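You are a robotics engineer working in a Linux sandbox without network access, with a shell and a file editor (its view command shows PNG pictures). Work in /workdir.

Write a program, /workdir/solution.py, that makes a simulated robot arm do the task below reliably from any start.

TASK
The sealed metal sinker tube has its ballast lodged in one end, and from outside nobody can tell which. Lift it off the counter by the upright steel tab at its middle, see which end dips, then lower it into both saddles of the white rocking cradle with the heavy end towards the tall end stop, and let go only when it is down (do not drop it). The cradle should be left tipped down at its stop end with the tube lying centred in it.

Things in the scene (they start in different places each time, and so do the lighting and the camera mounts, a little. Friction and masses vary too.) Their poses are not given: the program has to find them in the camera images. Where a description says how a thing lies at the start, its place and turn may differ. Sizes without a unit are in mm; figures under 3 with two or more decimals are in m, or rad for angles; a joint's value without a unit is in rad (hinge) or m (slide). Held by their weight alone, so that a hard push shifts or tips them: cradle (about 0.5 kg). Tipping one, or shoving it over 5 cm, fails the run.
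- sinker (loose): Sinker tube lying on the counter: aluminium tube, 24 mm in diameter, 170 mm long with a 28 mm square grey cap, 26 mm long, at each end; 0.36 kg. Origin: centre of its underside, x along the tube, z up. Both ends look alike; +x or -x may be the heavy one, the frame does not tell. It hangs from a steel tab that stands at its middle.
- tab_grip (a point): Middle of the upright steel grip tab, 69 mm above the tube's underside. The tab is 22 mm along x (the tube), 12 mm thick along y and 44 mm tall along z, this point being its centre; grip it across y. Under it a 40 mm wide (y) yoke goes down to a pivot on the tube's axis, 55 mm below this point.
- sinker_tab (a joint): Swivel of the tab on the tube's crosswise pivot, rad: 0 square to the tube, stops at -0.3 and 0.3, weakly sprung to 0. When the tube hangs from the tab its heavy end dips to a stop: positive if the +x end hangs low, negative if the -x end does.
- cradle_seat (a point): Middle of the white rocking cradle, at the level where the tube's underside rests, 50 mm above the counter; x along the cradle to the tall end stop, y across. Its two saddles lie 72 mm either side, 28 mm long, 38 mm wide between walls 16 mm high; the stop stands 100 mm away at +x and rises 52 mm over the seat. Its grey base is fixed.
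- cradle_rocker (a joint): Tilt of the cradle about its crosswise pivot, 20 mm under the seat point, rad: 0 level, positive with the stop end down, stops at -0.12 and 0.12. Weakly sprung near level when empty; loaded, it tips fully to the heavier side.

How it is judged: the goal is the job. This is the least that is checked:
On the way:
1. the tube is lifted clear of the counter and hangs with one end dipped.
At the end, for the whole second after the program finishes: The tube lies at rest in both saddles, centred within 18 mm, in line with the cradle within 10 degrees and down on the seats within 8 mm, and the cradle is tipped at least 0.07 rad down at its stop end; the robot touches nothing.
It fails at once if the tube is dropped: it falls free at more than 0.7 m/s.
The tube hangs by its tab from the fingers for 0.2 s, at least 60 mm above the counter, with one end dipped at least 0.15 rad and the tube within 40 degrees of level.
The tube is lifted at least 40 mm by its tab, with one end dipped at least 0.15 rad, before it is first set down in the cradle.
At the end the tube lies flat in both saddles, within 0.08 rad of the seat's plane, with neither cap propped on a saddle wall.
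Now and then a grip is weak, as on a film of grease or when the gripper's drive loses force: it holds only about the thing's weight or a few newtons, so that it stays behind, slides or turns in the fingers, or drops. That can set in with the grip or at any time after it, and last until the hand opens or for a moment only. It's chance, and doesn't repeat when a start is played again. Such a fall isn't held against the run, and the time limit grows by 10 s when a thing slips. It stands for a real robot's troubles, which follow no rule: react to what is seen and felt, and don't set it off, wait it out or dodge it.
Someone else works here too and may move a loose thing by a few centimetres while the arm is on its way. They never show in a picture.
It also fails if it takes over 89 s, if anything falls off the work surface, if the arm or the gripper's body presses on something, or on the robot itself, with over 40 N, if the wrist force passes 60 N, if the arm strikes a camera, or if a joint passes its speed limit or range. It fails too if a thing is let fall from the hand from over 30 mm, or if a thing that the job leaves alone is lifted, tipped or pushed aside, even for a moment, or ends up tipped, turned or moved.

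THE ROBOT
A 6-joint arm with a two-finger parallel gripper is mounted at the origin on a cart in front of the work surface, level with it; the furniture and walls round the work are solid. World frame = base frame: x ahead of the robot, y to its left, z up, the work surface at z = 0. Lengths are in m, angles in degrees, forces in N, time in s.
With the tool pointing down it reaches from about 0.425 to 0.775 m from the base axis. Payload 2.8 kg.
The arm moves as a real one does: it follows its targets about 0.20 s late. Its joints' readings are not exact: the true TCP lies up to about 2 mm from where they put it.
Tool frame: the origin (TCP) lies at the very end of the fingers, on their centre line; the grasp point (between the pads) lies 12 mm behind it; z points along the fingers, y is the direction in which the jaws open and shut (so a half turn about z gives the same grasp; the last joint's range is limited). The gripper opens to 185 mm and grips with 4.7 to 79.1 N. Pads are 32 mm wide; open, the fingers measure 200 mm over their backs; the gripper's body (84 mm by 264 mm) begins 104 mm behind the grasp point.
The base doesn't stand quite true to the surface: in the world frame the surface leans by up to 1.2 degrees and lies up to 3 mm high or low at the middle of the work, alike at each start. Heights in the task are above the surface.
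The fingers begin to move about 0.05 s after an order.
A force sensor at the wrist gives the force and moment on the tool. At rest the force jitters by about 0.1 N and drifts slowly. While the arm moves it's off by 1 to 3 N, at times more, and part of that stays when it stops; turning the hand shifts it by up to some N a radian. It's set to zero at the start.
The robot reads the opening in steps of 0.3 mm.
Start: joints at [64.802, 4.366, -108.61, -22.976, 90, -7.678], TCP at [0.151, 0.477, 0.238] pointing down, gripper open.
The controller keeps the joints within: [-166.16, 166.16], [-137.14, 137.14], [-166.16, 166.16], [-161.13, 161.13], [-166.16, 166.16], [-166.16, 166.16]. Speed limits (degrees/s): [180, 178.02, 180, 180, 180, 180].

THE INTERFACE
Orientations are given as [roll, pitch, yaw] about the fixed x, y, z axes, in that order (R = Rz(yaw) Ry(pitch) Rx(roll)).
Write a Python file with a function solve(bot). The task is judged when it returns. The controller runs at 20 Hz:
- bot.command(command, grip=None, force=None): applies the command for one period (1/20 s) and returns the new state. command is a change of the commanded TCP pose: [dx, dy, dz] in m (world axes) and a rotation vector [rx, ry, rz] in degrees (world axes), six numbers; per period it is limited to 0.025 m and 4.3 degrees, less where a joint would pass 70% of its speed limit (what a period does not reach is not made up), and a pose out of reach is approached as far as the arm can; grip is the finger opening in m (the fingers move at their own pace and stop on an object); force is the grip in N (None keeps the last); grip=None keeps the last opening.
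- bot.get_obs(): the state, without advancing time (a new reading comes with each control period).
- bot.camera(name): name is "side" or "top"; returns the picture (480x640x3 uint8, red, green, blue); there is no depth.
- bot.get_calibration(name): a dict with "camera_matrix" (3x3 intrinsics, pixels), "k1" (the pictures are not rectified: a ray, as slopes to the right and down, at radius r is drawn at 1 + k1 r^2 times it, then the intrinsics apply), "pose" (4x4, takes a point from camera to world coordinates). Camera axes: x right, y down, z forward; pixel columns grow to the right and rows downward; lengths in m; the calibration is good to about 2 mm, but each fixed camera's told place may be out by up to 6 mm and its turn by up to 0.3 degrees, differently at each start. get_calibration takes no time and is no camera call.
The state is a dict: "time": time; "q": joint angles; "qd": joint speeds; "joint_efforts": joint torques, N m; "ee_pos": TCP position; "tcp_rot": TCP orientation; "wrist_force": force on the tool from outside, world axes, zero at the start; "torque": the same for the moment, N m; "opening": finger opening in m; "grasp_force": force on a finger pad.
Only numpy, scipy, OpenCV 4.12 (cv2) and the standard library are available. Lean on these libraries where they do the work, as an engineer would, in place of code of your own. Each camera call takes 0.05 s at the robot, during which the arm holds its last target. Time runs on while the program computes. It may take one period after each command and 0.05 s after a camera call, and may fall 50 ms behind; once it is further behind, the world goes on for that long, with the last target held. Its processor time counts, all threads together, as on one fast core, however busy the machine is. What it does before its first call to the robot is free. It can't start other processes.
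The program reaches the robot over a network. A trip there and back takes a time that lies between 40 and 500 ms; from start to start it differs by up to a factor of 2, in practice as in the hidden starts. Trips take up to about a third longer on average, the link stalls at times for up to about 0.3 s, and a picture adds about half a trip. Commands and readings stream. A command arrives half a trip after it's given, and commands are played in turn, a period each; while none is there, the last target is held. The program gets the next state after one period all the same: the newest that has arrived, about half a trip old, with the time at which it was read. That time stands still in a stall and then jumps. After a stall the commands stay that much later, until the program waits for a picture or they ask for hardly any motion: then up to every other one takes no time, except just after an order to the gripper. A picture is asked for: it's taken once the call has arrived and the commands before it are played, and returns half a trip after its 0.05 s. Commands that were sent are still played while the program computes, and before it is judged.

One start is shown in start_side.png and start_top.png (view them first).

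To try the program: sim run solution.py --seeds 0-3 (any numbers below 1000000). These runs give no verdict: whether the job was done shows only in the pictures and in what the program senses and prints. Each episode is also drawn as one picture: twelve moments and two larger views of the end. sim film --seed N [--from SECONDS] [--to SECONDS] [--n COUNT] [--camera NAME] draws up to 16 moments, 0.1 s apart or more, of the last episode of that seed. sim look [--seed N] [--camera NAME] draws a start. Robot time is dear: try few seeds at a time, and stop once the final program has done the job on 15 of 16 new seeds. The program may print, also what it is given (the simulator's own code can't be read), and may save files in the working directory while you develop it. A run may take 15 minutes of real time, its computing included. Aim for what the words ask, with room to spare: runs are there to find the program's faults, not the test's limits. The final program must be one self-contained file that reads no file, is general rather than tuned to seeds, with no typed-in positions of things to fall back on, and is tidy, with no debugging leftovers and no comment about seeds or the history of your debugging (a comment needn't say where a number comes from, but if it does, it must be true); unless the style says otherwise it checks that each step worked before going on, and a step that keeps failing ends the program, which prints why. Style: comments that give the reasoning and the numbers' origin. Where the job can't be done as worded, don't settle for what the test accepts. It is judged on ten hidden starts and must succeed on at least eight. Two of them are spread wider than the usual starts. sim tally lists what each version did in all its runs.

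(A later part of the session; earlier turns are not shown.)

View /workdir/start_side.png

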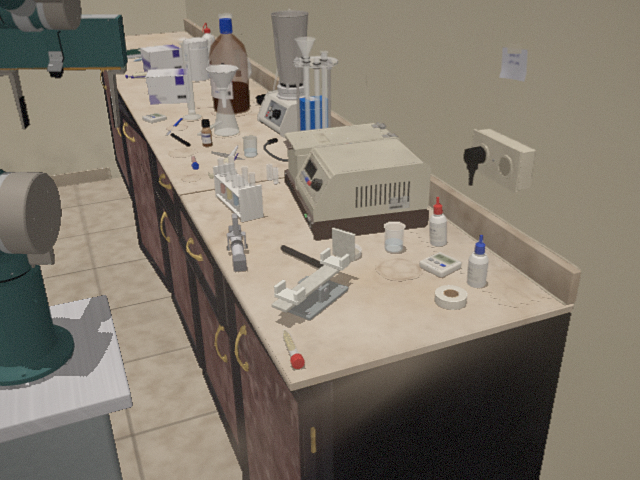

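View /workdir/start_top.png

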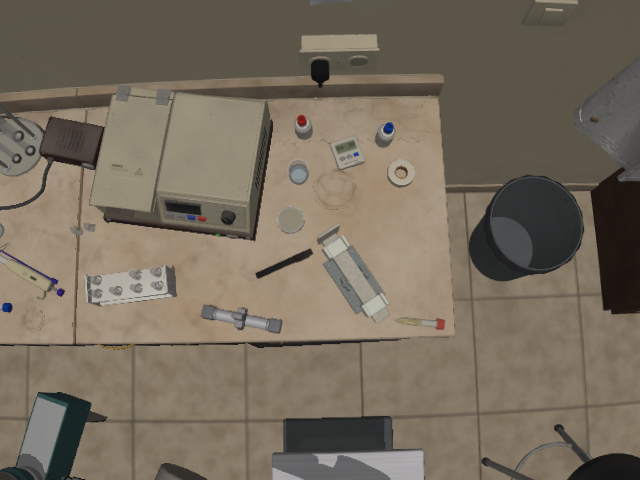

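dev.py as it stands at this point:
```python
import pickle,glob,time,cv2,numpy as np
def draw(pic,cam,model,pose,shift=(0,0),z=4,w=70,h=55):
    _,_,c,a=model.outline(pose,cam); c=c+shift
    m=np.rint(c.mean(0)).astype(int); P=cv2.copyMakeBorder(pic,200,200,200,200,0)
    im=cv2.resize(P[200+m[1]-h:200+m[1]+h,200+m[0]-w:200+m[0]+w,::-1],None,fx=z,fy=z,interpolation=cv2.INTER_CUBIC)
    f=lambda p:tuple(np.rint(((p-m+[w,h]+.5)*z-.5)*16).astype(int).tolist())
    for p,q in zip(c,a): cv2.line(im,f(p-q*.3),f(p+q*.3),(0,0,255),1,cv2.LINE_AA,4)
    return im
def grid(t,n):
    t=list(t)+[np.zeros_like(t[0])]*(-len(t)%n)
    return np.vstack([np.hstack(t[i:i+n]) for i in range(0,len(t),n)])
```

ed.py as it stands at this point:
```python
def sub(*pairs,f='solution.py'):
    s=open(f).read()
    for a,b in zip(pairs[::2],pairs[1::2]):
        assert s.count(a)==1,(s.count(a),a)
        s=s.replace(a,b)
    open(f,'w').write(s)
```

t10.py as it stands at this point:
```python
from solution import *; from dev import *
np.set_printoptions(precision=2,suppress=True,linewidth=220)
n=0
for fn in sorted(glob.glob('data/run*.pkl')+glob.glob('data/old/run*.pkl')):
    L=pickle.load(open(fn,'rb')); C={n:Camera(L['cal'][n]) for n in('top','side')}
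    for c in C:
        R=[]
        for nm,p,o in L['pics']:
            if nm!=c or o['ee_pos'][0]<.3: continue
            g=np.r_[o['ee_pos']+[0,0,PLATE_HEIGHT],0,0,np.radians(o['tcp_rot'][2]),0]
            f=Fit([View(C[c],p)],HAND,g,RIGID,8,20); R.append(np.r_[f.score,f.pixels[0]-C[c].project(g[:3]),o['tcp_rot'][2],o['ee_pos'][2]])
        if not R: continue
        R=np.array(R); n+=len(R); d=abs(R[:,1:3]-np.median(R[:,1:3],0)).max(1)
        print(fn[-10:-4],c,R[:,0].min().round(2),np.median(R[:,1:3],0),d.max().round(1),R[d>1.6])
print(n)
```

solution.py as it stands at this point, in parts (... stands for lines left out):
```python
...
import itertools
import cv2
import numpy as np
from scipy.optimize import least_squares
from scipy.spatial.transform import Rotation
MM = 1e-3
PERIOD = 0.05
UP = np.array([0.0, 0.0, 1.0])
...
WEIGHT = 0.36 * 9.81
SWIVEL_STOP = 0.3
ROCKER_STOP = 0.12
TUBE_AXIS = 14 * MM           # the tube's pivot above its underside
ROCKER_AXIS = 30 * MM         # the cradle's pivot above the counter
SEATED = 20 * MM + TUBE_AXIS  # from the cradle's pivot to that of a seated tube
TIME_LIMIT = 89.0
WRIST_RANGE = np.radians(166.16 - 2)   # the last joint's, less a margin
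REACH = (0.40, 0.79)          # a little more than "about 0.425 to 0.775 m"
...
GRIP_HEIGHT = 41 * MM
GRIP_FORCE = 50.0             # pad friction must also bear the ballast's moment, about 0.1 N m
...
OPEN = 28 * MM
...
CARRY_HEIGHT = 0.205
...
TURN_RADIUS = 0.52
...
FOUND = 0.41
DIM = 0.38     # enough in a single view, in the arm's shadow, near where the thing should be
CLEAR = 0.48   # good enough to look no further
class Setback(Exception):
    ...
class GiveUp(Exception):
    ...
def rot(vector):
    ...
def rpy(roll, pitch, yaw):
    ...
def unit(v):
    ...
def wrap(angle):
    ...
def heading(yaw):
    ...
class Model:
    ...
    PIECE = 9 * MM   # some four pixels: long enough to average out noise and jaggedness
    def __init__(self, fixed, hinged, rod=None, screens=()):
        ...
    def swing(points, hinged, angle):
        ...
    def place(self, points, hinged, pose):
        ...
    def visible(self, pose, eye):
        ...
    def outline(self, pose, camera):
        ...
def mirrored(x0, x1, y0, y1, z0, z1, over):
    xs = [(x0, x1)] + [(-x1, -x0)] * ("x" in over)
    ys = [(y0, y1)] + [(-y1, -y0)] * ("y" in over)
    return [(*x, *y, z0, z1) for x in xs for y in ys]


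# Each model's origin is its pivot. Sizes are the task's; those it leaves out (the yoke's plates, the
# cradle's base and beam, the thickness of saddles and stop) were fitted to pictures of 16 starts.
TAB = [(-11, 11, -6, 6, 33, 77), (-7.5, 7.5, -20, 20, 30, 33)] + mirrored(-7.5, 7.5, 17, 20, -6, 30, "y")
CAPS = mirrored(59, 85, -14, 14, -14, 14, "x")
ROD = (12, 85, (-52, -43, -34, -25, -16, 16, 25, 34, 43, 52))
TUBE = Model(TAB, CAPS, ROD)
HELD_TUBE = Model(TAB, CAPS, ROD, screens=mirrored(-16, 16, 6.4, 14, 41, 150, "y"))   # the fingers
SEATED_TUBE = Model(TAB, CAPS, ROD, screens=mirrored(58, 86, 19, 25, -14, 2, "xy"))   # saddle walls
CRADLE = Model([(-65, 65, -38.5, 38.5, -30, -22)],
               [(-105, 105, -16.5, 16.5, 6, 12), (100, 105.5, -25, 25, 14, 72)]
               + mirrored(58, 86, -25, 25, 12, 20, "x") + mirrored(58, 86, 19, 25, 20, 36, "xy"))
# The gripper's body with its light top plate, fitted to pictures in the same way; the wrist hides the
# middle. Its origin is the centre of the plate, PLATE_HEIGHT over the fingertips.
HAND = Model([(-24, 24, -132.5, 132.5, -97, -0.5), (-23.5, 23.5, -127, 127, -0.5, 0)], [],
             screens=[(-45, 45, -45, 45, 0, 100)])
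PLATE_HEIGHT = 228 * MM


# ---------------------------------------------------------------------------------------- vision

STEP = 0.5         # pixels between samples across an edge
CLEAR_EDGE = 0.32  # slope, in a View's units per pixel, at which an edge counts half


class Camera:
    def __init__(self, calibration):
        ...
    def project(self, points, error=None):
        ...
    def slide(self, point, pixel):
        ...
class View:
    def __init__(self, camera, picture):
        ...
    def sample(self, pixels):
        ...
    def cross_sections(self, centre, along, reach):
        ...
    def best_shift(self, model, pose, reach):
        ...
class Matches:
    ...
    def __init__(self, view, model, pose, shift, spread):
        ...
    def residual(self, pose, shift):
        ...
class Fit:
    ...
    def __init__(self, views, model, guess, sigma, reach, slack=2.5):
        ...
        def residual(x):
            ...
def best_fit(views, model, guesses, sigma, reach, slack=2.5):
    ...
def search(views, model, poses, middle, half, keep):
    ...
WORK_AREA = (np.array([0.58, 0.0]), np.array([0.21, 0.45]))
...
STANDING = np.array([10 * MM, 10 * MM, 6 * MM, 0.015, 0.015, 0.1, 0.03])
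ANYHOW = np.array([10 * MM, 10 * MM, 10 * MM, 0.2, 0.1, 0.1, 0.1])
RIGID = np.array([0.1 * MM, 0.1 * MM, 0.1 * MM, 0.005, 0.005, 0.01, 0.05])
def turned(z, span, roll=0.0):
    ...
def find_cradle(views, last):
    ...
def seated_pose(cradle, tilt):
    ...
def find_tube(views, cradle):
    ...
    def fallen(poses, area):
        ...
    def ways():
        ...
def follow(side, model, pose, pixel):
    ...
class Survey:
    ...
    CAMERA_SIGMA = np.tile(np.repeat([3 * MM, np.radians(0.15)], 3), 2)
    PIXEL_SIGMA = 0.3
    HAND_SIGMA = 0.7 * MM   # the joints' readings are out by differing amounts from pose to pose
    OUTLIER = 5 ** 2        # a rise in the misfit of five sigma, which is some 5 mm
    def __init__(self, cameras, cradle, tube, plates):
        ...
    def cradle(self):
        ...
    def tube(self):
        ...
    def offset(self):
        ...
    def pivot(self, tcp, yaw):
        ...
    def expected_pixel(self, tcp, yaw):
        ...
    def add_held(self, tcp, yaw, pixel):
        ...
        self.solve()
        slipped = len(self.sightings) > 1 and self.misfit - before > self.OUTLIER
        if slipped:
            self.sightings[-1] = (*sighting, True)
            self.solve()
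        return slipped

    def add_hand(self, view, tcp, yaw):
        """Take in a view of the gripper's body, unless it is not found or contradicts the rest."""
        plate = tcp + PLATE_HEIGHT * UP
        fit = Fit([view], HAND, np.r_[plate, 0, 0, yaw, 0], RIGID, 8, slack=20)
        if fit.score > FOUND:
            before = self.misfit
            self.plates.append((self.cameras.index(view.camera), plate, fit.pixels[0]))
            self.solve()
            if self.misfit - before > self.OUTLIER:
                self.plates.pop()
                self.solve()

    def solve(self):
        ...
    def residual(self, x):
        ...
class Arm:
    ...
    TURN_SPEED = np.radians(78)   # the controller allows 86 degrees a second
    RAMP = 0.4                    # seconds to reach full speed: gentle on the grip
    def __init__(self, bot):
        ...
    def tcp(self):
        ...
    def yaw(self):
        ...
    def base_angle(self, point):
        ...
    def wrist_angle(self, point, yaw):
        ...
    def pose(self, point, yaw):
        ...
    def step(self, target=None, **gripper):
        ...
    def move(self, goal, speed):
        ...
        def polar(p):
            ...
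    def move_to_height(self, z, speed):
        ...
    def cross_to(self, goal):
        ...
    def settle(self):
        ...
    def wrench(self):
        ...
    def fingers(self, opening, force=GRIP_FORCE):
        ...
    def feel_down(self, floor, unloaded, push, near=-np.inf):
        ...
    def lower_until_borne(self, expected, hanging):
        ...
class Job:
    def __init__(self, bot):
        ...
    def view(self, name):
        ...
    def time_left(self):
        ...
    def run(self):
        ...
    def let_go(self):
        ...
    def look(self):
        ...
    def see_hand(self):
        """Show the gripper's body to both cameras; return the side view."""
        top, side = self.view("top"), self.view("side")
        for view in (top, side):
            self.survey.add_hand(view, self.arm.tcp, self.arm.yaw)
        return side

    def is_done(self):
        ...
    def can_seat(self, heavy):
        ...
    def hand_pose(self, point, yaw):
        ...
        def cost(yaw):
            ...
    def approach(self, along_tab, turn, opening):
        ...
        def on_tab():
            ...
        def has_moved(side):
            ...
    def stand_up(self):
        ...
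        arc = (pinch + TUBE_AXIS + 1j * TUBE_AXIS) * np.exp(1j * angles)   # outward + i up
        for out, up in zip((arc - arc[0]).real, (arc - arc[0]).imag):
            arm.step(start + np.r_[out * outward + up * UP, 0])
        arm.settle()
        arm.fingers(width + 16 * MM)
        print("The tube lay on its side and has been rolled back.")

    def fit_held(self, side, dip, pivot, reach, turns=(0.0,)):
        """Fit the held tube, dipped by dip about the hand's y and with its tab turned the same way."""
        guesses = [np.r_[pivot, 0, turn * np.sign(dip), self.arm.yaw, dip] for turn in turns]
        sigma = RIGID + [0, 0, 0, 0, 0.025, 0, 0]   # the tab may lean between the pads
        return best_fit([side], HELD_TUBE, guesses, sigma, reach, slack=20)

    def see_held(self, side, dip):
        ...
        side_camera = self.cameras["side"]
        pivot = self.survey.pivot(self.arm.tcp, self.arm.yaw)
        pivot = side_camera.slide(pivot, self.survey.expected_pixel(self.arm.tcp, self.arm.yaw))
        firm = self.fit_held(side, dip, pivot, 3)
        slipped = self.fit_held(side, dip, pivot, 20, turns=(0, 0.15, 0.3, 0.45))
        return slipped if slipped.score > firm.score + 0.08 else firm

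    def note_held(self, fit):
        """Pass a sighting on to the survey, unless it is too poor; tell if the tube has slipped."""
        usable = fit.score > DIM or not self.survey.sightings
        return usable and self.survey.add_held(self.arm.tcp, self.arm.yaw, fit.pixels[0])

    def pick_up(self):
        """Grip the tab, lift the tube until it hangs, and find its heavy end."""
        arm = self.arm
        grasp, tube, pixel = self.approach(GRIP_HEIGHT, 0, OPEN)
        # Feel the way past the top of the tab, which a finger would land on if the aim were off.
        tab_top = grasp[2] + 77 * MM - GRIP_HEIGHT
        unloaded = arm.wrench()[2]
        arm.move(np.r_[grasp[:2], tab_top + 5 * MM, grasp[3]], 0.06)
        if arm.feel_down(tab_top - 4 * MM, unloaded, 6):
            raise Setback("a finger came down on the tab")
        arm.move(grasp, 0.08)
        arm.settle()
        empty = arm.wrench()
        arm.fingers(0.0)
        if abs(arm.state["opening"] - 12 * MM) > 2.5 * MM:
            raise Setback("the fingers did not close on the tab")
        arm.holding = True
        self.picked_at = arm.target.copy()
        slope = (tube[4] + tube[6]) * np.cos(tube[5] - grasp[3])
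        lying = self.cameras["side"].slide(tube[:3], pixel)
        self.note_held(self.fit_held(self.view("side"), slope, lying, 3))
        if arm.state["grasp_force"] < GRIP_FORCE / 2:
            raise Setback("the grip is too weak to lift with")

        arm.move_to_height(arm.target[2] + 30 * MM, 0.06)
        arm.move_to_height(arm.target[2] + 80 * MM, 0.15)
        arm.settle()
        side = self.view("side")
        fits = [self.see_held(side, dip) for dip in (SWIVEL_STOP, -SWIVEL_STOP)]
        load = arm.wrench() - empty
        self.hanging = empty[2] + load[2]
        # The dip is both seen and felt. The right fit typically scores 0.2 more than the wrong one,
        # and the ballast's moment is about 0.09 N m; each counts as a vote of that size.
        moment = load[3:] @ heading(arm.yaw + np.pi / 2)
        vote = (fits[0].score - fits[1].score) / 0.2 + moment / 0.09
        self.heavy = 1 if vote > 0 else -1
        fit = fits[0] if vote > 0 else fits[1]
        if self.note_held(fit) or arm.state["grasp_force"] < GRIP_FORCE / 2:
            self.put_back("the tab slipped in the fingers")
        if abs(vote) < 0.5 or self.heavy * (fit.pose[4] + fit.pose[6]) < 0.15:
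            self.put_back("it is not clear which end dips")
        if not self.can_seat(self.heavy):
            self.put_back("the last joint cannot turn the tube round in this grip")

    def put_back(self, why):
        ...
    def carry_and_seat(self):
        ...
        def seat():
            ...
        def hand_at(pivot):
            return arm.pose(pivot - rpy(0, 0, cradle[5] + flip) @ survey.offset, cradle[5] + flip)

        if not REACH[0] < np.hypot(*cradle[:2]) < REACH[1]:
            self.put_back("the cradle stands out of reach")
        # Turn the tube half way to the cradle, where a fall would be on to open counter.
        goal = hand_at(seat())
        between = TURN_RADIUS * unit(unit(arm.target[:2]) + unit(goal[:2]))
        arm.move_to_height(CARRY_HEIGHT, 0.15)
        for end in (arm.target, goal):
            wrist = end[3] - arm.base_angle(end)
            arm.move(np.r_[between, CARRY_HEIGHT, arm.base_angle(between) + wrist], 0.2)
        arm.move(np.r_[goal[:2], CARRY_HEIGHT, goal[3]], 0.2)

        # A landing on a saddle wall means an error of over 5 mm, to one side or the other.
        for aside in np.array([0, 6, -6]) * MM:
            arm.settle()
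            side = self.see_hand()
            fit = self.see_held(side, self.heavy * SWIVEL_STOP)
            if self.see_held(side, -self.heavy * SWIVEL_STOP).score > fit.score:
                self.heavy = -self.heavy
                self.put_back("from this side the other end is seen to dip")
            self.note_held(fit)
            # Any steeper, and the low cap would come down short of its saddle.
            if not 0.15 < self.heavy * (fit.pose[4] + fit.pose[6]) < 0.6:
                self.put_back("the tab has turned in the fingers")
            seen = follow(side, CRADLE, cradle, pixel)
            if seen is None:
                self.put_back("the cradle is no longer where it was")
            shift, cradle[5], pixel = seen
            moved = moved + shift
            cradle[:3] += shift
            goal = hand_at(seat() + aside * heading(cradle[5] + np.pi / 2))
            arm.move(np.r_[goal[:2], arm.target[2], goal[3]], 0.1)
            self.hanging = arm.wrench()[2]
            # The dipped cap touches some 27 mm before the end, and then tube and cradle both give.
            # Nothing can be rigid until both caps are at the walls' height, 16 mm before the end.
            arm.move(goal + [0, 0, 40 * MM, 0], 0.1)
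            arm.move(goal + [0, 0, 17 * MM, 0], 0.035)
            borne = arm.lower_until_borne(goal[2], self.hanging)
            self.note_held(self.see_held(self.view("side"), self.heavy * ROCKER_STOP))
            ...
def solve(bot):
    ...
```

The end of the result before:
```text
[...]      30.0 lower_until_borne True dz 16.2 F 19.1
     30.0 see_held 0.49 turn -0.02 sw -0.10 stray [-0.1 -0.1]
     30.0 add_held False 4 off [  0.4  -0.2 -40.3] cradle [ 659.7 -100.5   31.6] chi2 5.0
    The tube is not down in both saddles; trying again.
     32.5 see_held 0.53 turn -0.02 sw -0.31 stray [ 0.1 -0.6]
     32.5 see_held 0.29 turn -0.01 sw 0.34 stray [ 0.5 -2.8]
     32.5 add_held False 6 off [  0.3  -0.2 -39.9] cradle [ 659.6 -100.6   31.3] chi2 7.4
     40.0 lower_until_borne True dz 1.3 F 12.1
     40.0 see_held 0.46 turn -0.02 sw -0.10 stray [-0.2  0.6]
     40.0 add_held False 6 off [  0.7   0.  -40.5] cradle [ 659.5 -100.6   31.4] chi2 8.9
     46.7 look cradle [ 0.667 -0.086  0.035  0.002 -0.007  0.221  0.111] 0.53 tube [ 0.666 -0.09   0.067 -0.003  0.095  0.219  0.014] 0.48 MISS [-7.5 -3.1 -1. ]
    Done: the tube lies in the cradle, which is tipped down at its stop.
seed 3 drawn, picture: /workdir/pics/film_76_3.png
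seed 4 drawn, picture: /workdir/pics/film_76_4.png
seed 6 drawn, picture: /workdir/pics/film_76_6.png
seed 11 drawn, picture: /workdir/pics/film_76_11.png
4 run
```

```bash
cd /workdir; python3 - <<'E'
from solution import *; from dev import *
L=pickle.load(open('data/run278162.pkl','rb')); C=Camera(L['cal']['top']); out=[]
for n,p,o in L['pics'][2:]:
    if n!='top' or o['ee_pos'][0]<.3: continue
    g=np.r_[o['ee_pos']+[0,0,PLATE_HEIGHT],0,0,np.radians(o['tcp_rot'][2]),0]
    for r in (8,5,12):
        f=Fit([View(C,p)],HAND,g,RIGID,r,20); sh=f.pixels[0]-C.project(g[:3]); print(r,f.score,sh)
    out.append(draw(p,C,HAND,f.pose,sh,w=120,h=120,z=3))
cv2.imwrite('pics/z.png',np.hstack(out))
E
```

View /workdir/pics/z.png

```text
8 0.35216704721339 [-1.71015997 -2.93085305]
5 0.35216704721339 [-1.71015997 -2.93085305]
12 0.35216704721339 [-1.71015997 -2.93085305]
8 0.7803701692477121 [-0.55214724 -2.95294864]
5 0.7803701692477121 [-0.55214724 -2.95294864]
12 0.7803701692477121 [-0.55214724 -2.95294864]
```

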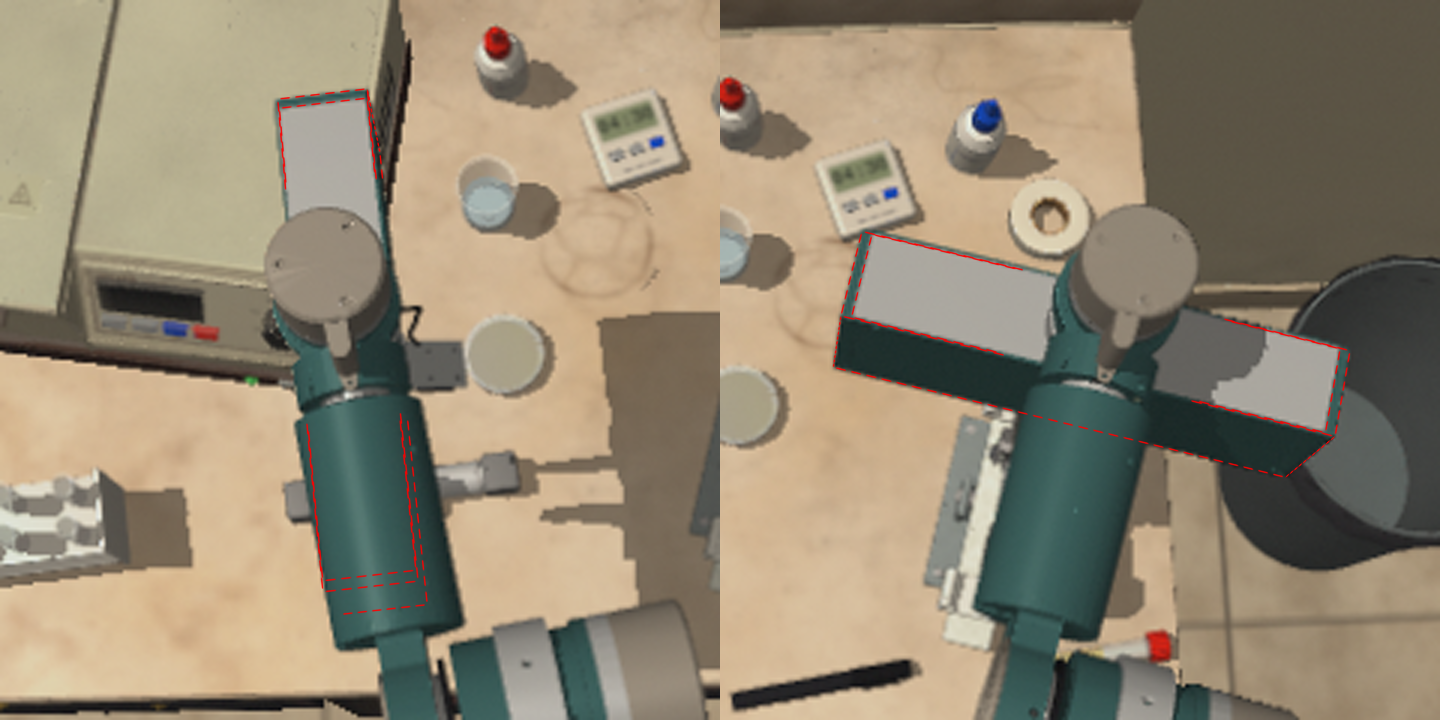

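```bash
cd /workdir; python3 - <<'E'
from ed import sub
s=open('solution.py').read()
a=s.index("# The gripper's body with its light"); b=s.index('# ---------------------------------------------------------------------------------------- vision')
s=s[:a]+'''PLATE_HEIGHT = 228 * MM   # the gripper's top plate over the fingertips, measured in the pictures


def hand_model(wrist_angle):
    """The gripper's body and its light top plate (sizes fitted likewise), about the plate's centre.

    A row of boxes towards the robot's base stands for the wrist and forearm, which hide part of it.
    """
    row = np.outer(np.arange(0, 240, 30), [-np.cos(wrist_angle), np.sin(wrist_angle)])
    return Model([(-24, 24, -132.5, 132.5, -97, -0.5), (-23.5, 23.5, -127, 127, -0.5, 0)], [],
                 screens=[(x - 42, x + 42, y - 42, y + 42, 20, 130) for x, y in row])


'''+s[b:]
a=s.index("    def fit_held"); b=s.index('    def note_held')
s=s[:a]+'''    def fit_held(self, side, pivot, angles, reach):
        """Fit the held tube from each of the angles: (tab's lean, swivel), about the hand's y."""
        guesses = [np.r_[pivot, 0, lean, self.arm.yaw, swivel] for lean, swivel in angles]
        sigma = RIGID + [0, 0, 0, 0, 0.025, 0, 0]   # the tab may lean between the pads
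        return best_fit([side], HELD_TUBE, guesses, sigma, reach, slack=20)

    def see_held(self, side, heavy, seated=False):
        """Fit the held tube where it should be, unless it fits clearly better as having slipped.

        Seen end on, the outline also half fits when slid along itself; hence the margin.
        """
        arm, survey = self.arm, self.survey
        pivot = side.camera.slide(survey.pivot(arm.tcp, arm.yaw),
                                  survey.expected_pixel(arm.tcp, arm.yaw))
        # In a weak grip the ballast turns the tab its own way, until it hangs under the fingers.
        angles = [heavy * np.array([lean, ROCKER_STOP - lean if seated else SWIVEL_STOP])
                  for lean in np.arange(0, 0.5, 0.08)]
        firm = self.fit_held(side, pivot, angles[:1], 3)
        slipped = self.fit_held(side, pivot, angles, 20)   # 20 pixels: the whole length of the grip
        return slipped if slipped.score > firm.score + 0.08 else firm

'''+s[b:]
open('solution.py','w').write(s)
sub('def add_hand(self, view, tcp, yaw):','def add_hand(self, view, model, tcp, yaw):','Fit([view], HAND,','Fit([view], model,',
'''        top, side = self.view("top"), self.view("side")
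        for view in (top, side):
            self.survey.add_hand(view, self.arm.tcp, self.arm.yaw)
''','''        arm, top, side = self.arm, self.view("top"), self.view("side")
        model = hand_model(arm.wrist_angle(arm.tcp, arm.yaw))
        for view in (top, side):
            self.survey.add_hand(view, model, arm.tcp, arm.yaw)
''',
'self.fit_held(self.view("side"), slope, lying, 3)','self.fit_held(self.view("side"), lying, [(0, slope)], 3)',
'[self.see_held(side, dip) for dip in (SWIVEL_STOP, -SWIVEL_STOP)]','[self.see_held(side, heavy) for heavy in (1, -1)]',
'self.see_held(side, self.heavy * SWIVEL_STOP)','self.see_held(side, self.heavy)',
'self.see_held(side, -self.heavy * SWIVEL_STOP)','self.see_held(side, -self.heavy)',
'self.heavy * ROCKER_STOP))','self.heavy, seated=True))')
sub("Fit([View(C[c],p)],HAND,","Fit([View(C[c],p)],hand_model(g[5]-np.radians(o['q'][0])),","+glob.glob('data/old/run*.pkl')","",f='t10.py')
E
OMP_NUM_THREADS=1 python3 t10.py; awk 'length>104' solution.py; sed -n '/^class Arm/,$p' solution.py
```

```text
263111 top 0.68 [-3.28 -0.54] 0.2 []
263111 side 0.61 [-2.41 -3.78] 1.6 [[  0.63  -0.8   -3.77 -26.1    0.05]]
265956 top 0.91 [1.64 1.49] 0.0 []
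265956 side 0.63 [ 0.29 -0.5 ] 0.8 []
268538 top 0.78 [-0.23  0.92] 0.5 []
268538 side 0.6 [-2.35 -2.83] 0.8 []
268753 top 0.85 [-5.17  0.29] 0.0 []
268753 side 0.68 [-2.1   1.04] 0.2 []
269926 top 0.79 [-0.21  4.47] 0.3 []
269926 side 0.26 [-1.57 -3.53] 7.4 [[ 0.26 -4.73  3.87 -2.28  0.05]]
272527 top 0.8 [-1.99 -0.6 ] 0.0 []
272527 side 0.62 [-0.53  0.58] 1.4 []
273079 top 0.79 [-1.82  0.84] 0.0 []
273079 side 0.66 [-4.49 -0.36] 0.9 []
273569 top 0.79 [-4.98 -1.96] 0.0 []
273569 side 0.62 [-1.29 -1.03] 0.6 []
275421 top 0.83 [2.35 0.03] 0.0 []
275421 side 0.68 [-2.39 -0.78] 0.5 []
276301 top 0.79 [ 0.15 -1.  ] 0.6 []
276301 side 0.63 [ 0.22 -3.14] 0.8 []
278162 top 0.81 [-0.66 -3.  ] 0.1 []
278162 side 0.59 [-0.86 -3.37] 0.6 []
289713 top 0.83 [-1.93  3.52] 0.0 []
289713 side 0.67 [-2.17  1.09] 0.5 []
290993 top 0.73 [-2.53 -3.17] 0.0 []
290993 side 0.66 [-1.73  2.62] 1.7 [[  0.71  -3.41   3.02 -11.     0.1 ]]
292362 top 0.79 [-4.08  2.79] 0.2 []
292362 side 0.71 [1.92 0.95] 0.6 []
292621 top 0.8 [-1.21 -2.01] 0.0 []
292621 side 0.64 [-0.67 -1.39] 1.0 []
293494 top 0.8 [ 1.68 -0.65] 0.5 []
293494 side 0.24 [0.8  1.79] 1.9 [[ 0.24  2.68  2.16 48.7   0.05]]
293736 top 0.83 [-0.57  0.12] 0.3 []
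293736 side 0.59 [-3.05 -1.  ] 0.6 []
294391 top 0.88 [1.39 0.87] 0.0 []
294391 side 0.6 [-0.96 -2.29] 0.8 []
294607 top 0.74 [-0.95  4.17] 0.8 []
294607 side 0.58 [-0.95  0.51] 0.8 []
298604 top 0.68 [2.68 0.3 ] 0.6 []
298604 side 0.6 [-0.38  1.14] 0.6 []
175
TAB = [(-11, 11, -6, 6, 33, 77), (-7.5, 7.5, -20, 20, 30, 33)] + mirrored(-7.5, 7.5, 17, 20, -6, 30, "y")
class Arm:
    """Moves the downward-pointing hand. A hand pose is [x, y, z, yaw], the yaw not wrapped."""
    TURN_SPEED = np.radians(78)   # the controller allows 86 degrees a second
    RAMP = 0.4                    # seconds to reach full speed: gentle on the grip

    def __init__(self, bot):
        self.bot, self.state = bot, bot.get_obs()
        base, wrist = np.radians(np.asarray(self.state["q"])[[0, 5]])
        self.target = np.r_[self.tcp, base - wrist]   # with the tool down, yaw = joint 1 - joint 6
        self.home = self.target.copy()
        # The arm's plane passes the base axis at this distance.
        self.shoulder = self.tcp @ heading(base + np.pi / 2)
        self.holding = False

    @property
    def tcp(self):
        return np.array(self.state["ee_pos"])

    @property
    def yaw(self):
        return self.target[3] + wrap(np.radians(self.state["tcp_rot"][2]) - self.target[3])

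    def base_angle(self, point):
        return np.arctan2(point[1], point[0]) - np.arcsin(self.shoulder / np.hypot(*point[:2]))

    def wrist_angle(self, point, yaw):
        """How far from its middle the last joint must turn for this yaw at this point."""
        return wrap(yaw - self.base_angle(point))

    def pose(self, point, yaw):
        """The hand pose whose yaw is unwrapped to lie in the last joint's range."""
        return np.r_[point, self.base_angle(point) + self.wrist_angle(point, yaw)]

    def step(self, target=None, **gripper):
        change = np.zeros(4) if target is None else target - self.target
        self.target = self.target + change
        self.state = self.bot.command([*change[:3], 0, 0, np.degrees(change[3])], **gripper)
        if self.holding and self.state["opening"] < 6 * MM:
            raise Setback("the tube slipped out of the fingers")

    def move(self, goal, speed):
        """Go in an arc about the base, on which the last joint turns evenly and so stays in range."""
        def polar(p):
            return np.array([np.hypot(p[0], p[1]), np.arctan2(p[1], p[0]), p[2], p[3]])

        start = polar(self.target)
        change = polar(goal) - start
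        length = np.linalg.norm(change[:3] * [1, start[0] + change[0] / 2, 1])
        turn = max(abs(change[3]), abs(change[3] - change[1]))
        cruise = max(length / speed, turn / self.TURN_SPEED, PERIOD)
        rates = np.convolve(np.ones(int(np.ceil(cruise / PERIOD))), np.ones(round(self.RAMP / PERIOD)))
        for share in np.cumsum(rates) / rates.sum():
            radius, azimuth, z, yaw = start + share * change
            self.step(np.array([radius * np.cos(azimuth), radius * np.sin(azimuth), z, yaw]))

    def move_to_height(self, z, speed):
        self.move(np.r_[self.target[:2], z, self.target[3]], speed)

    def cross_to(self, goal):
        """Go straight up, and across to over the goal above everything on the counter."""
        if self.target[2] < CARRY_HEIGHT - 5 * MM:
            self.move_to_height(CARRY_HEIGHT, 0.3)
        self.move(np.r_[goal[:2], CARRY_HEIGHT, goal[3]], 0.4)

    def settle(self):
        """Wait until the readings show the arm at rest on its target.

        Periods cannot be counted instead: the link's delay varies, and it skips idle commands.
        """
        since = self.state["time"]
        mark, marked = self.tcp, since
        while self.state["time"] < since + 3:
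            self.step()
            now = self.state["time"]
            if np.linalg.norm(self.tcp - mark) > 0.3 * MM:
                mark, marked = self.tcp, now
            if (now - marked > 0.12 and now - since > 0.6 and abs(self.yaw - self.target[3]) < 0.005
                    and np.linalg.norm(self.tcp - self.target[:3]) < 3 * MM):
                break
        # From here on, moves are reckoned from where the arm really is.
        self.target = np.r_[self.tcp, self.yaw]

    def wrench(self):
        """Force and moment at the wrist, averaged over a few readings."""
        readings = []
        for _ in range(4):
            self.step()
            readings.append(np.r_[self.state["wrist_force"], self.state["torque"]])
        return np.mean(readings, axis=0)

    def fingers(self, opening, force=GRIP_FORCE):
        """Open or close, and wait until the fingers are there or have stopped on something."""
        self.holding = False
        since = self.state["time"]
        self.step(grip=opening, force=force)
        mark, marked = self.state["opening"], since + 0.9   # allow for the link's delay
        while abs(self.state["opening"] - opening) > 2 * MM and self.state["time"] < marked + 0.2:
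            self.step()
            if abs(self.state["opening"] - mark) > 0.5 * MM:
                mark, marked = self.state["opening"], self.state["time"]

    def feel_down(self, floor, unloaded, push, near=-np.inf):
        """Go down until the vertical force is push over unloaded (True), or to floor (False).

        The arm gives about 1 mm per 7 N (measured). Keeping the target within 4.5 mm of the last
        reading, and within 2 mm from the height near on, bounds the force whatever the link's delay.
        """
        since = self.state["time"]
        while self.tcp[2] > floor and self.state["time"] < since + 12:
            if self.state["wrist_force"][2] - unloaded > push:
                self.step(np.r_[self.target[:2], self.tcp[2] - 0.7 * MM, self.target[3]])
                return True
            lead = np.clip(self.tcp[2] - near + 1.5 * MM, 2 * MM, 4.5 * MM)
            z = np.clip(self.tcp[2] - lead, self.target[2] - 0.6 * MM, self.target[2])
            self.step(np.r_[self.target[:2], z, self.target[3]])
        return False

    def lower_until_borne(self, expected, hanging):
        """Lower the tube until what is under it bears its weight, at rest too; tell if it does.

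        expected is the likely height of the hand then, hanging the vertical force before contact.
        """
        for _ in range(3):
            # The sensor is out by up to about 2.5 N while the arm moves.
            if not self.feel_down(expected - 12 * MM, hanging, WEIGHT + 2.5, expected):
                return False
            for _ in range(8):
                self.step()
            if self.wrench()[2] - hanging > 0.8 * WEIGHT:
                return True
        return False


# ------------------------------------------------------------------------------------------- job

class Job:
    def __init__(self, bot):
        self.bot, self.arm = bot, Arm(bot)
        self.cameras = {name: Camera(bot.get_calibration(name)) for name in ("top", "side")}
        self.cradle = self.tube = self.survey = None   # as of the last look
        self.picked_at = None   # hand pose at which the tube was gripped
        self.hanging = None     # vertical force with the tube hanging free
        self.heavy = 0          # +1 or -1: the held tube's heavy end is on that side of the hand's x
        self.heavy_yaw = None   # which way the heavy end pointed when the tube last left the hand

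    def view(self, name):
        return View(self.cameras[name], self.bot.camera(name))

    def time_left(self):
        return TIME_LIMIT - self.arm.state["time"]

    def run(self):
        felt_seated = False
        for _ in range(6):
            try:
                self.look()
                if self.is_done():
                    print("Done: the tube lies in the cradle, which is tipped down at its stop.")
                    return
                if felt_seated and self.time_left() < 30:   # about what a round takes
                    raise GiveUp("the tube does not look seated, and there is no time to try again")
                felt_seated = False
                if abs(wrap(self.tube.pose[3])) > np.pi / 4:
                    self.stand_up()
                else:
                    self.pick_up()
                    self.carry_and_seat()
                    felt_seated = True
            except Setback as setback:
                print(f"At {self.arm.state['time']:.0f} s: {setback}.")
            self.let_go()
            if felt_seated and self.time_left() < 9:   # about what a last look may take
                print("The tube was felt and seen to be down; there is no time for a last look.")
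                return
            self.arm.move(self.arm.home, 0.45)
            self.arm.settle()
        raise GiveUp("six rounds were not enough")

    def let_go(self):
        arm = self.arm
        if self.heavy:
            self.heavy_yaw, self.heavy = arm.yaw + (0 if self.heavy > 0 else np.pi), 0
        arm.fingers(max(OPEN, arm.state["opening"]))
        arm.move_to_height(max(CARRY_HEIGHT, arm.target[2]), 0.25)

    def look(self):
        """Find both things, with the arm standing aside where it started."""
        views = [self.view(name) for name in self.cameras]
        cradle = find_cradle(views, self.cradle)
        if cradle.score < FOUND:
            raise Setback("the cradle cannot be found")
        self.cradle, self.tube = cradle, find_tube(views, cradle.pose)
        if self.tube.score < FOUND:
            raise Setback("the tube cannot be found")
        plates = self.survey.plates if self.survey else []
        self.survey = Survey(list(self.cameras.values()), self.cradle, self.tube, plates)

    def see_hand(self):
        """Show the gripper's body to both cameras; return the side view."""
        arm, top, side = self.arm, self.view("top"), self.view("side")
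        model = hand_model(arm.wrist_angle(arm.tcp, arm.yaw))
        for view in (top, side):
            self.survey.add_hand(view, model, arm.tcp, arm.yaw)
        return side

    def is_done(self):
        cradle = np.r_[self.survey.cradle, self.cradle.pose[3:]]
        tube = np.r_[self.survey.tube, self.tube.pose[3:]]
        seat = seated_pose(cradle, ROCKER_STOP)
        frame = rpy(*seat[3:6])
        miss = abs((tube[:3] - seat[:3]) @ frame)
        axis = rpy(*tube[3:6]) @ rot([0, tube[6], 0])[:, 0] @ frame
        return (cradle[6] > 0.08 and (miss < np.array([15, 7, 5]) * MM).all()
                and np.hypot(axis[1], axis[2]) < 0.08 and abs(wrap(tube[3] - seat[3])) < 0.15)

    # -- picking up

    def can_seat(self, heavy):
        """Whether the last joint reaches the cradle with the heavy end on this side of the hand."""
        yaw = self.cradle.pose[5] + (0 if heavy > 0 else np.pi)
        return abs(self.arm.wrist_angle(self.cradle.pose[:3], yaw)) < WRIST_RANGE

    def hand_pose(self, point, yaw):
        """The hand at the point, turned to yaw or half a turn from it, whichever serves better."""
        if not REACH[0] < np.hypot(*point[:2]) < REACH[1]:
            raise GiveUp("the tube lies out of reach")

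        def cost(yaw):
            wrist = abs(self.arm.wrist_angle(point, yaw))
            known = self.heavy_yaw is not None
            useless = known and not self.can_seat(np.cos(yaw - self.heavy_yaw))
            return wrist > WRIST_RANGE, useless, wrist

        return self.arm.pose(point, min(yaw, yaw + np.pi, key=cost))

    def approach(self, along_tab, turn, opening):
        """Hover 60 mm over a point of the tab, and follow the tube if it has been moved.

        The hand is turned by turn from the tube. Returns the hand pose on that point, and the
        tube's pose and its pixel in the side view.
        """
        arm, survey = self.arm, self.survey
        tube, pixel = self.tube.pose.copy(), self.tube.pixels[1]

        def on_tab():
            return self.hand_pose(tube[:3] + rpy(*tube[3:6]) @ (along_tab * UP), tube[5] + turn)

        def has_moved(side):
            nonlocal pixel
            seen = follow(side, TUBE, tube, pixel)
            if seen is None:
                raise Setback("the tube is no longer where it was")
            moved, yaw, pixel = seen
            turned_by = abs(wrap(yaw - tube[5]))
            survey.moved += moved
            tube[:3], tube[5] = survey.tube + survey.moved, yaw
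            return np.linalg.norm(moved) > 4 * MM or turned_by > 0.1

        arm.step(grip=opening)
        tube[:3] = survey.tube
        if not survey.plates:
            # The cameras are tied to the hand before the fingers go down among the things.
            arm.cross_to(on_tab())
            arm.settle()
            has_moved(self.see_hand())
        for _ in range(3):
            hover = on_tab() + [0, 0, 60 * MM, 0]
            if np.linalg.norm(hover[:2] - arm.target[:2]) > 2 * MM or arm.target[2] < hover[2] + 0.02:
                arm.cross_to(hover)
            arm.move(hover, 0.25)
            arm.settle()
            if not has_moved(self.view("side")):
                return on_tab(), tube, pixel
        raise Setback("the tube does not stay in one place")

    def stand_up(self):
        """Roll a tube that has fallen on its side back upright, without lifting it.

        The tab is pinched across its edges so lightly that it can turn between the pads, and is led
        up in an arc about the caps' far lower edge.
        """
        arm, pinch, width = self.arm, 63 * MM, 22 * MM
        pose, tube, _ = self.approach(pinch, np.pi / 2, width + 16 * MM)
        unloaded = arm.wrench()[2]
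        arm.move(pose + [0, 0, 14 * MM, 0], 0.08)
        arm.feel_down(pose[2] - 10 * MM, unloaded, 4)
        if arm.tcp[2] > pose[2]:
            raise Setback("the fingers cannot get round the fallen tab")
        arm.move_to_height(arm.tcp[2] + 1 * MM, 0.05)
        arm.fingers(0.0, force=6)
        if abs(arm.state["opening"] - width) > 3 * MM:
            raise Setback("the fingers did not close on the fallen tab")
        tab = rpy(*tube[3:6]) @ UP
        start, outward, rise = arm.target.copy(), unit(tab * [1, 1, 0]), np.arcsin(tab[2])
        angles = rise + (np.pi / 2 - rise) * (1 - np.cos(np.linspace(0, np.pi, 45))) / 2
        arc = (pinch + TUBE_AXIS + 1j * TUBE_AXIS) * np.exp(1j * angles)   # outward + i up
        for out, up in zip((arc - arc[0]).real, (arc - arc[0]).imag):
            arm.step(start + np.r_[out * outward + up * UP, 0])
        arm.settle()
        arm.fingers(width + 16 * MM)
        print("The tube lay on its side and has been rolled back.")

    def fit_held(self, side, pivot, angles, reach):
        """Fit the held tube from each of the angles: (tab's lean, swivel), about the hand's y."""
        guesses = [np.r_[pivot, 0, lean, self.arm.yaw, swivel] for lean, swivel in angles]
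        sigma = RIGID + [0, 0, 0, 0, 0.025, 0, 0]   # the tab may lean between the pads
        return best_fit([side], HELD_TUBE, guesses, sigma, reach, slack=20)

    def see_held(self, side, heavy, seated=False):
        """Fit the held tube where it should be, unless it fits clearly better as having slipped.

        Seen end on, the outline also half fits when slid along itself; hence the margin.
        """
        arm, survey = self.arm, self.survey
        pivot = side.camera.slide(survey.pivot(arm.tcp, arm.yaw),
                                  survey.expected_pixel(arm.tcp, arm.yaw))
        # In a weak grip the ballast turns the tab its own way, until it hangs under the fingers.
        angles = [heavy * np.array([lean, ROCKER_STOP - lean if seated else SWIVEL_STOP])
                  for lean in np.arange(0, 0.5, 0.08)]
        firm = self.fit_held(side, pivot, angles[:1], 3)
        slipped = self.fit_held(side, pivot, angles, 20)   # 20 pixels: the whole length of the grip
        return slipped if slipped.score > firm.score + 0.08 else firm

    def note_held(self, fit):
        """Pass a sighting on to the survey, unless it is too poor; tell if the tube has slipped."""
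        usable = fit.score > DIM or not self.survey.sightings
        return usable and self.survey.add_held(self.arm.tcp, self.arm.yaw, fit.pixels[0])

    def pick_up(self):
        """Grip the tab, lift the tube until it hangs, and find its heavy end."""
        arm = self.arm
        grasp, tube, pixel = self.approach(GRIP_HEIGHT, 0, OPEN)
        # Feel the way past the top of the tab, which a finger would land on if the aim were off.
        tab_top = grasp[2] + 77 * MM - GRIP_HEIGHT
        unloaded = arm.wrench()[2]
        arm.move(np.r_[grasp[:2], tab_top + 5 * MM, grasp[3]], 0.06)
        if arm.feel_down(tab_top - 4 * MM, unloaded, 6):
            raise Setback("a finger came down on the tab")
        arm.move(grasp, 0.08)
        arm.settle()
        empty = arm.wrench()
        arm.fingers(0.0)
        if abs(arm.state["opening"] - 12 * MM) > 2.5 * MM:
            raise Setback("the fingers did not close on the tab")
        arm.holding = True
        self.picked_at = arm.target.copy()
        slope = (tube[4] + tube[6]) * np.cos(tube[5] - grasp[3])
        lying = self.cameras["side"].slide(tube[:3], pixel)
        self.note_held(self.fit_held(self.view("side"), lying, [(0, slope)], 3))
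        if arm.state["grasp_force"] < GRIP_FORCE / 2:
            raise Setback("the grip is too weak to lift with")

        arm.move_to_height(arm.target[2] + 30 * MM, 0.06)
        arm.move_to_height(arm.target[2] + 80 * MM, 0.15)
        arm.settle()
        side = self.view("side")
        fits = [self.see_held(side, heavy) for heavy in (1, -1)]
        load = arm.wrench() - empty
        self.hanging = empty[2] + load[2]
        # The dip is both seen and felt. The right fit typically scores 0.2 more than the wrong one,
        # and the ballast's moment is about 0.09 N m; each counts as a vote of that size.
        moment = load[3:] @ heading(arm.yaw + np.pi / 2)
        vote = (fits[0].score - fits[1].score) / 0.2 + moment / 0.09
        self.heavy = 1 if vote > 0 else -1
        fit = fits[0] if vote > 0 else fits[1]
        if self.note_held(fit) or arm.state["grasp_force"] < GRIP_FORCE / 2:
            self.put_back("the tab slipped in the fingers")
        if abs(vote) < 0.5 or self.heavy * (fit.pose[4] + fit.pose[6]) < 0.15:
            self.put_back("it is not clear which end dips")
        if not self.can_seat(self.heavy):
            self.put_back("the last joint cannot turn the tube round in this grip")

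    def put_back(self, why):
        """Set the tube down where it lay, in a way that allows the other grip, and end the round."""
        arm = self.arm
        spot = self.picked_at.copy()
        if not self.can_seat(self.heavy):
            # The other grip is half a turn away, and so out of range if this one is near the
            # middle of the joint's range: turn the tube by the little that is missing.
            wrist = arm.wrist_angle(spot, spot[3])
            spot[3] += np.copysign(max(np.pi - WRIST_RANGE + 0.03 - abs(wrist), 0), wrist)
        if np.linalg.norm(spot[:2] - arm.target[:2]) > 10 * MM:
            arm.move_to_height(CARRY_HEIGHT, 0.15)
        arm.move(np.r_[spot[:2], arm.target[2], spot[3]], 0.2)
        # If the tab has slid down, the tube arrives that much earlier.
        slid = max(self.survey.x[20] - self.survey.offset[2], 0)
        arm.move_to_height(spot[2] + slid + 35 * MM, 0.12)
        arm.move_to_height(spot[2] + slid + 8 * MM, 0.04)
        arm.settle()
        if not arm.lower_until_borne(spot[2] + slid, self.hanging):
            raise GiveUp("the counter cannot be felt under the tube")
        raise Setback(why + "; it has been set down for a new grip")

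    # -- setting down

    def carry_and_seat(self):
        arm, survey = self.arm, self.survey
        cradle, pixel, moved = self.cradle.pose.copy(), self.cradle.pixels[1], np.zeros(3)
        flip = 0 if self.heavy > 0 else np.pi

        def seat():
            return seated_pose(np.r_[survey.cradle + moved, cradle[3:]], ROCKER_STOP)[:3]

        def hand_at(pivot):
            return arm.pose(pivot - rpy(0, 0, cradle[5] + flip) @ survey.offset, cradle[5] + flip)

        if not REACH[0] < np.hypot(*cradle[:2]) < REACH[1]:
            self.put_back("the cradle stands out of reach")
        # Turn the tube half way to the cradle, where a fall would be on to open counter.
        goal = hand_at(seat())
        between = TURN_RADIUS * unit(unit(arm.target[:2]) + unit(goal[:2]))
        arm.move_to_height(CARRY_HEIGHT, 0.15)
        for end in (arm.target, goal):
            wrist = end[3] - arm.base_angle(end)
            arm.move(np.r_[between, CARRY_HEIGHT, arm.base_angle(between) + wrist], 0.2)
        arm.move(np.r_[goal[:2], CARRY_HEIGHT, goal[3]], 0.2)

        # A landing on a saddle wall means an error of over 5 mm, to one side or the other.
        for aside in np.array([0, 6, -6]) * MM:
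            arm.settle()
            side = self.see_hand()
            fit = self.see_held(side, self.heavy)
            if self.see_held(side, -self.heavy).score > fit.score:
                self.heavy = -self.heavy
                self.put_back("from this side the other end is seen to dip")
            self.note_held(fit)
            # Any steeper, and the low cap would come down short of its saddle.
            if not 0.15 < self.heavy * (fit.pose[4] + fit.pose[6]) < 0.6:
                self.put_back("the tab has turned in the fingers")
            seen = follow(side, CRADLE, cradle, pixel)
            if seen is None:
                self.put_back("the cradle is no longer where it was")
            shift, cradle[5], pixel = seen
            moved = moved + shift
            cradle[:3] += shift
            goal = hand_at(seat() + aside * heading(cradle[5] + np.pi / 2))
            arm.move(np.r_[goal[:2], arm.target[2], goal[3]], 0.1)
            self.hanging = arm.wrench()[2]
            # The dipped cap touches some 27 mm before the end, and then tube and cradle both give.
            # Nothing can be rigid until both caps are at the walls' height, 16 mm before the end.
            arm.move(goal + [0, 0, 40 * MM, 0], 0.1)
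            arm.move(goal + [0, 0, 17 * MM, 0], 0.035)
            borne = arm.lower_until_borne(goal[2], self.hanging)
            self.note_held(self.see_held(self.view("side"), self.heavy, seated=True))
            if borne and survey.pivot(arm.tcp, arm.yaw)[2] - seat()[2] < 5 * MM:
                return
            print("The tube is not down in both saddles; trying again.")
            arm.move_to_height(goal[2] + 65 * MM, 0.08)
        self.put_back("the tube does not go down into the saddles")


def solve(bot):
    cv2.setNumThreads(1)   # processor time counts over all threads
    try:
        Job(bot).run()
    except GiveUp as reason:
        print(f"Stopped: {reason}.")
```

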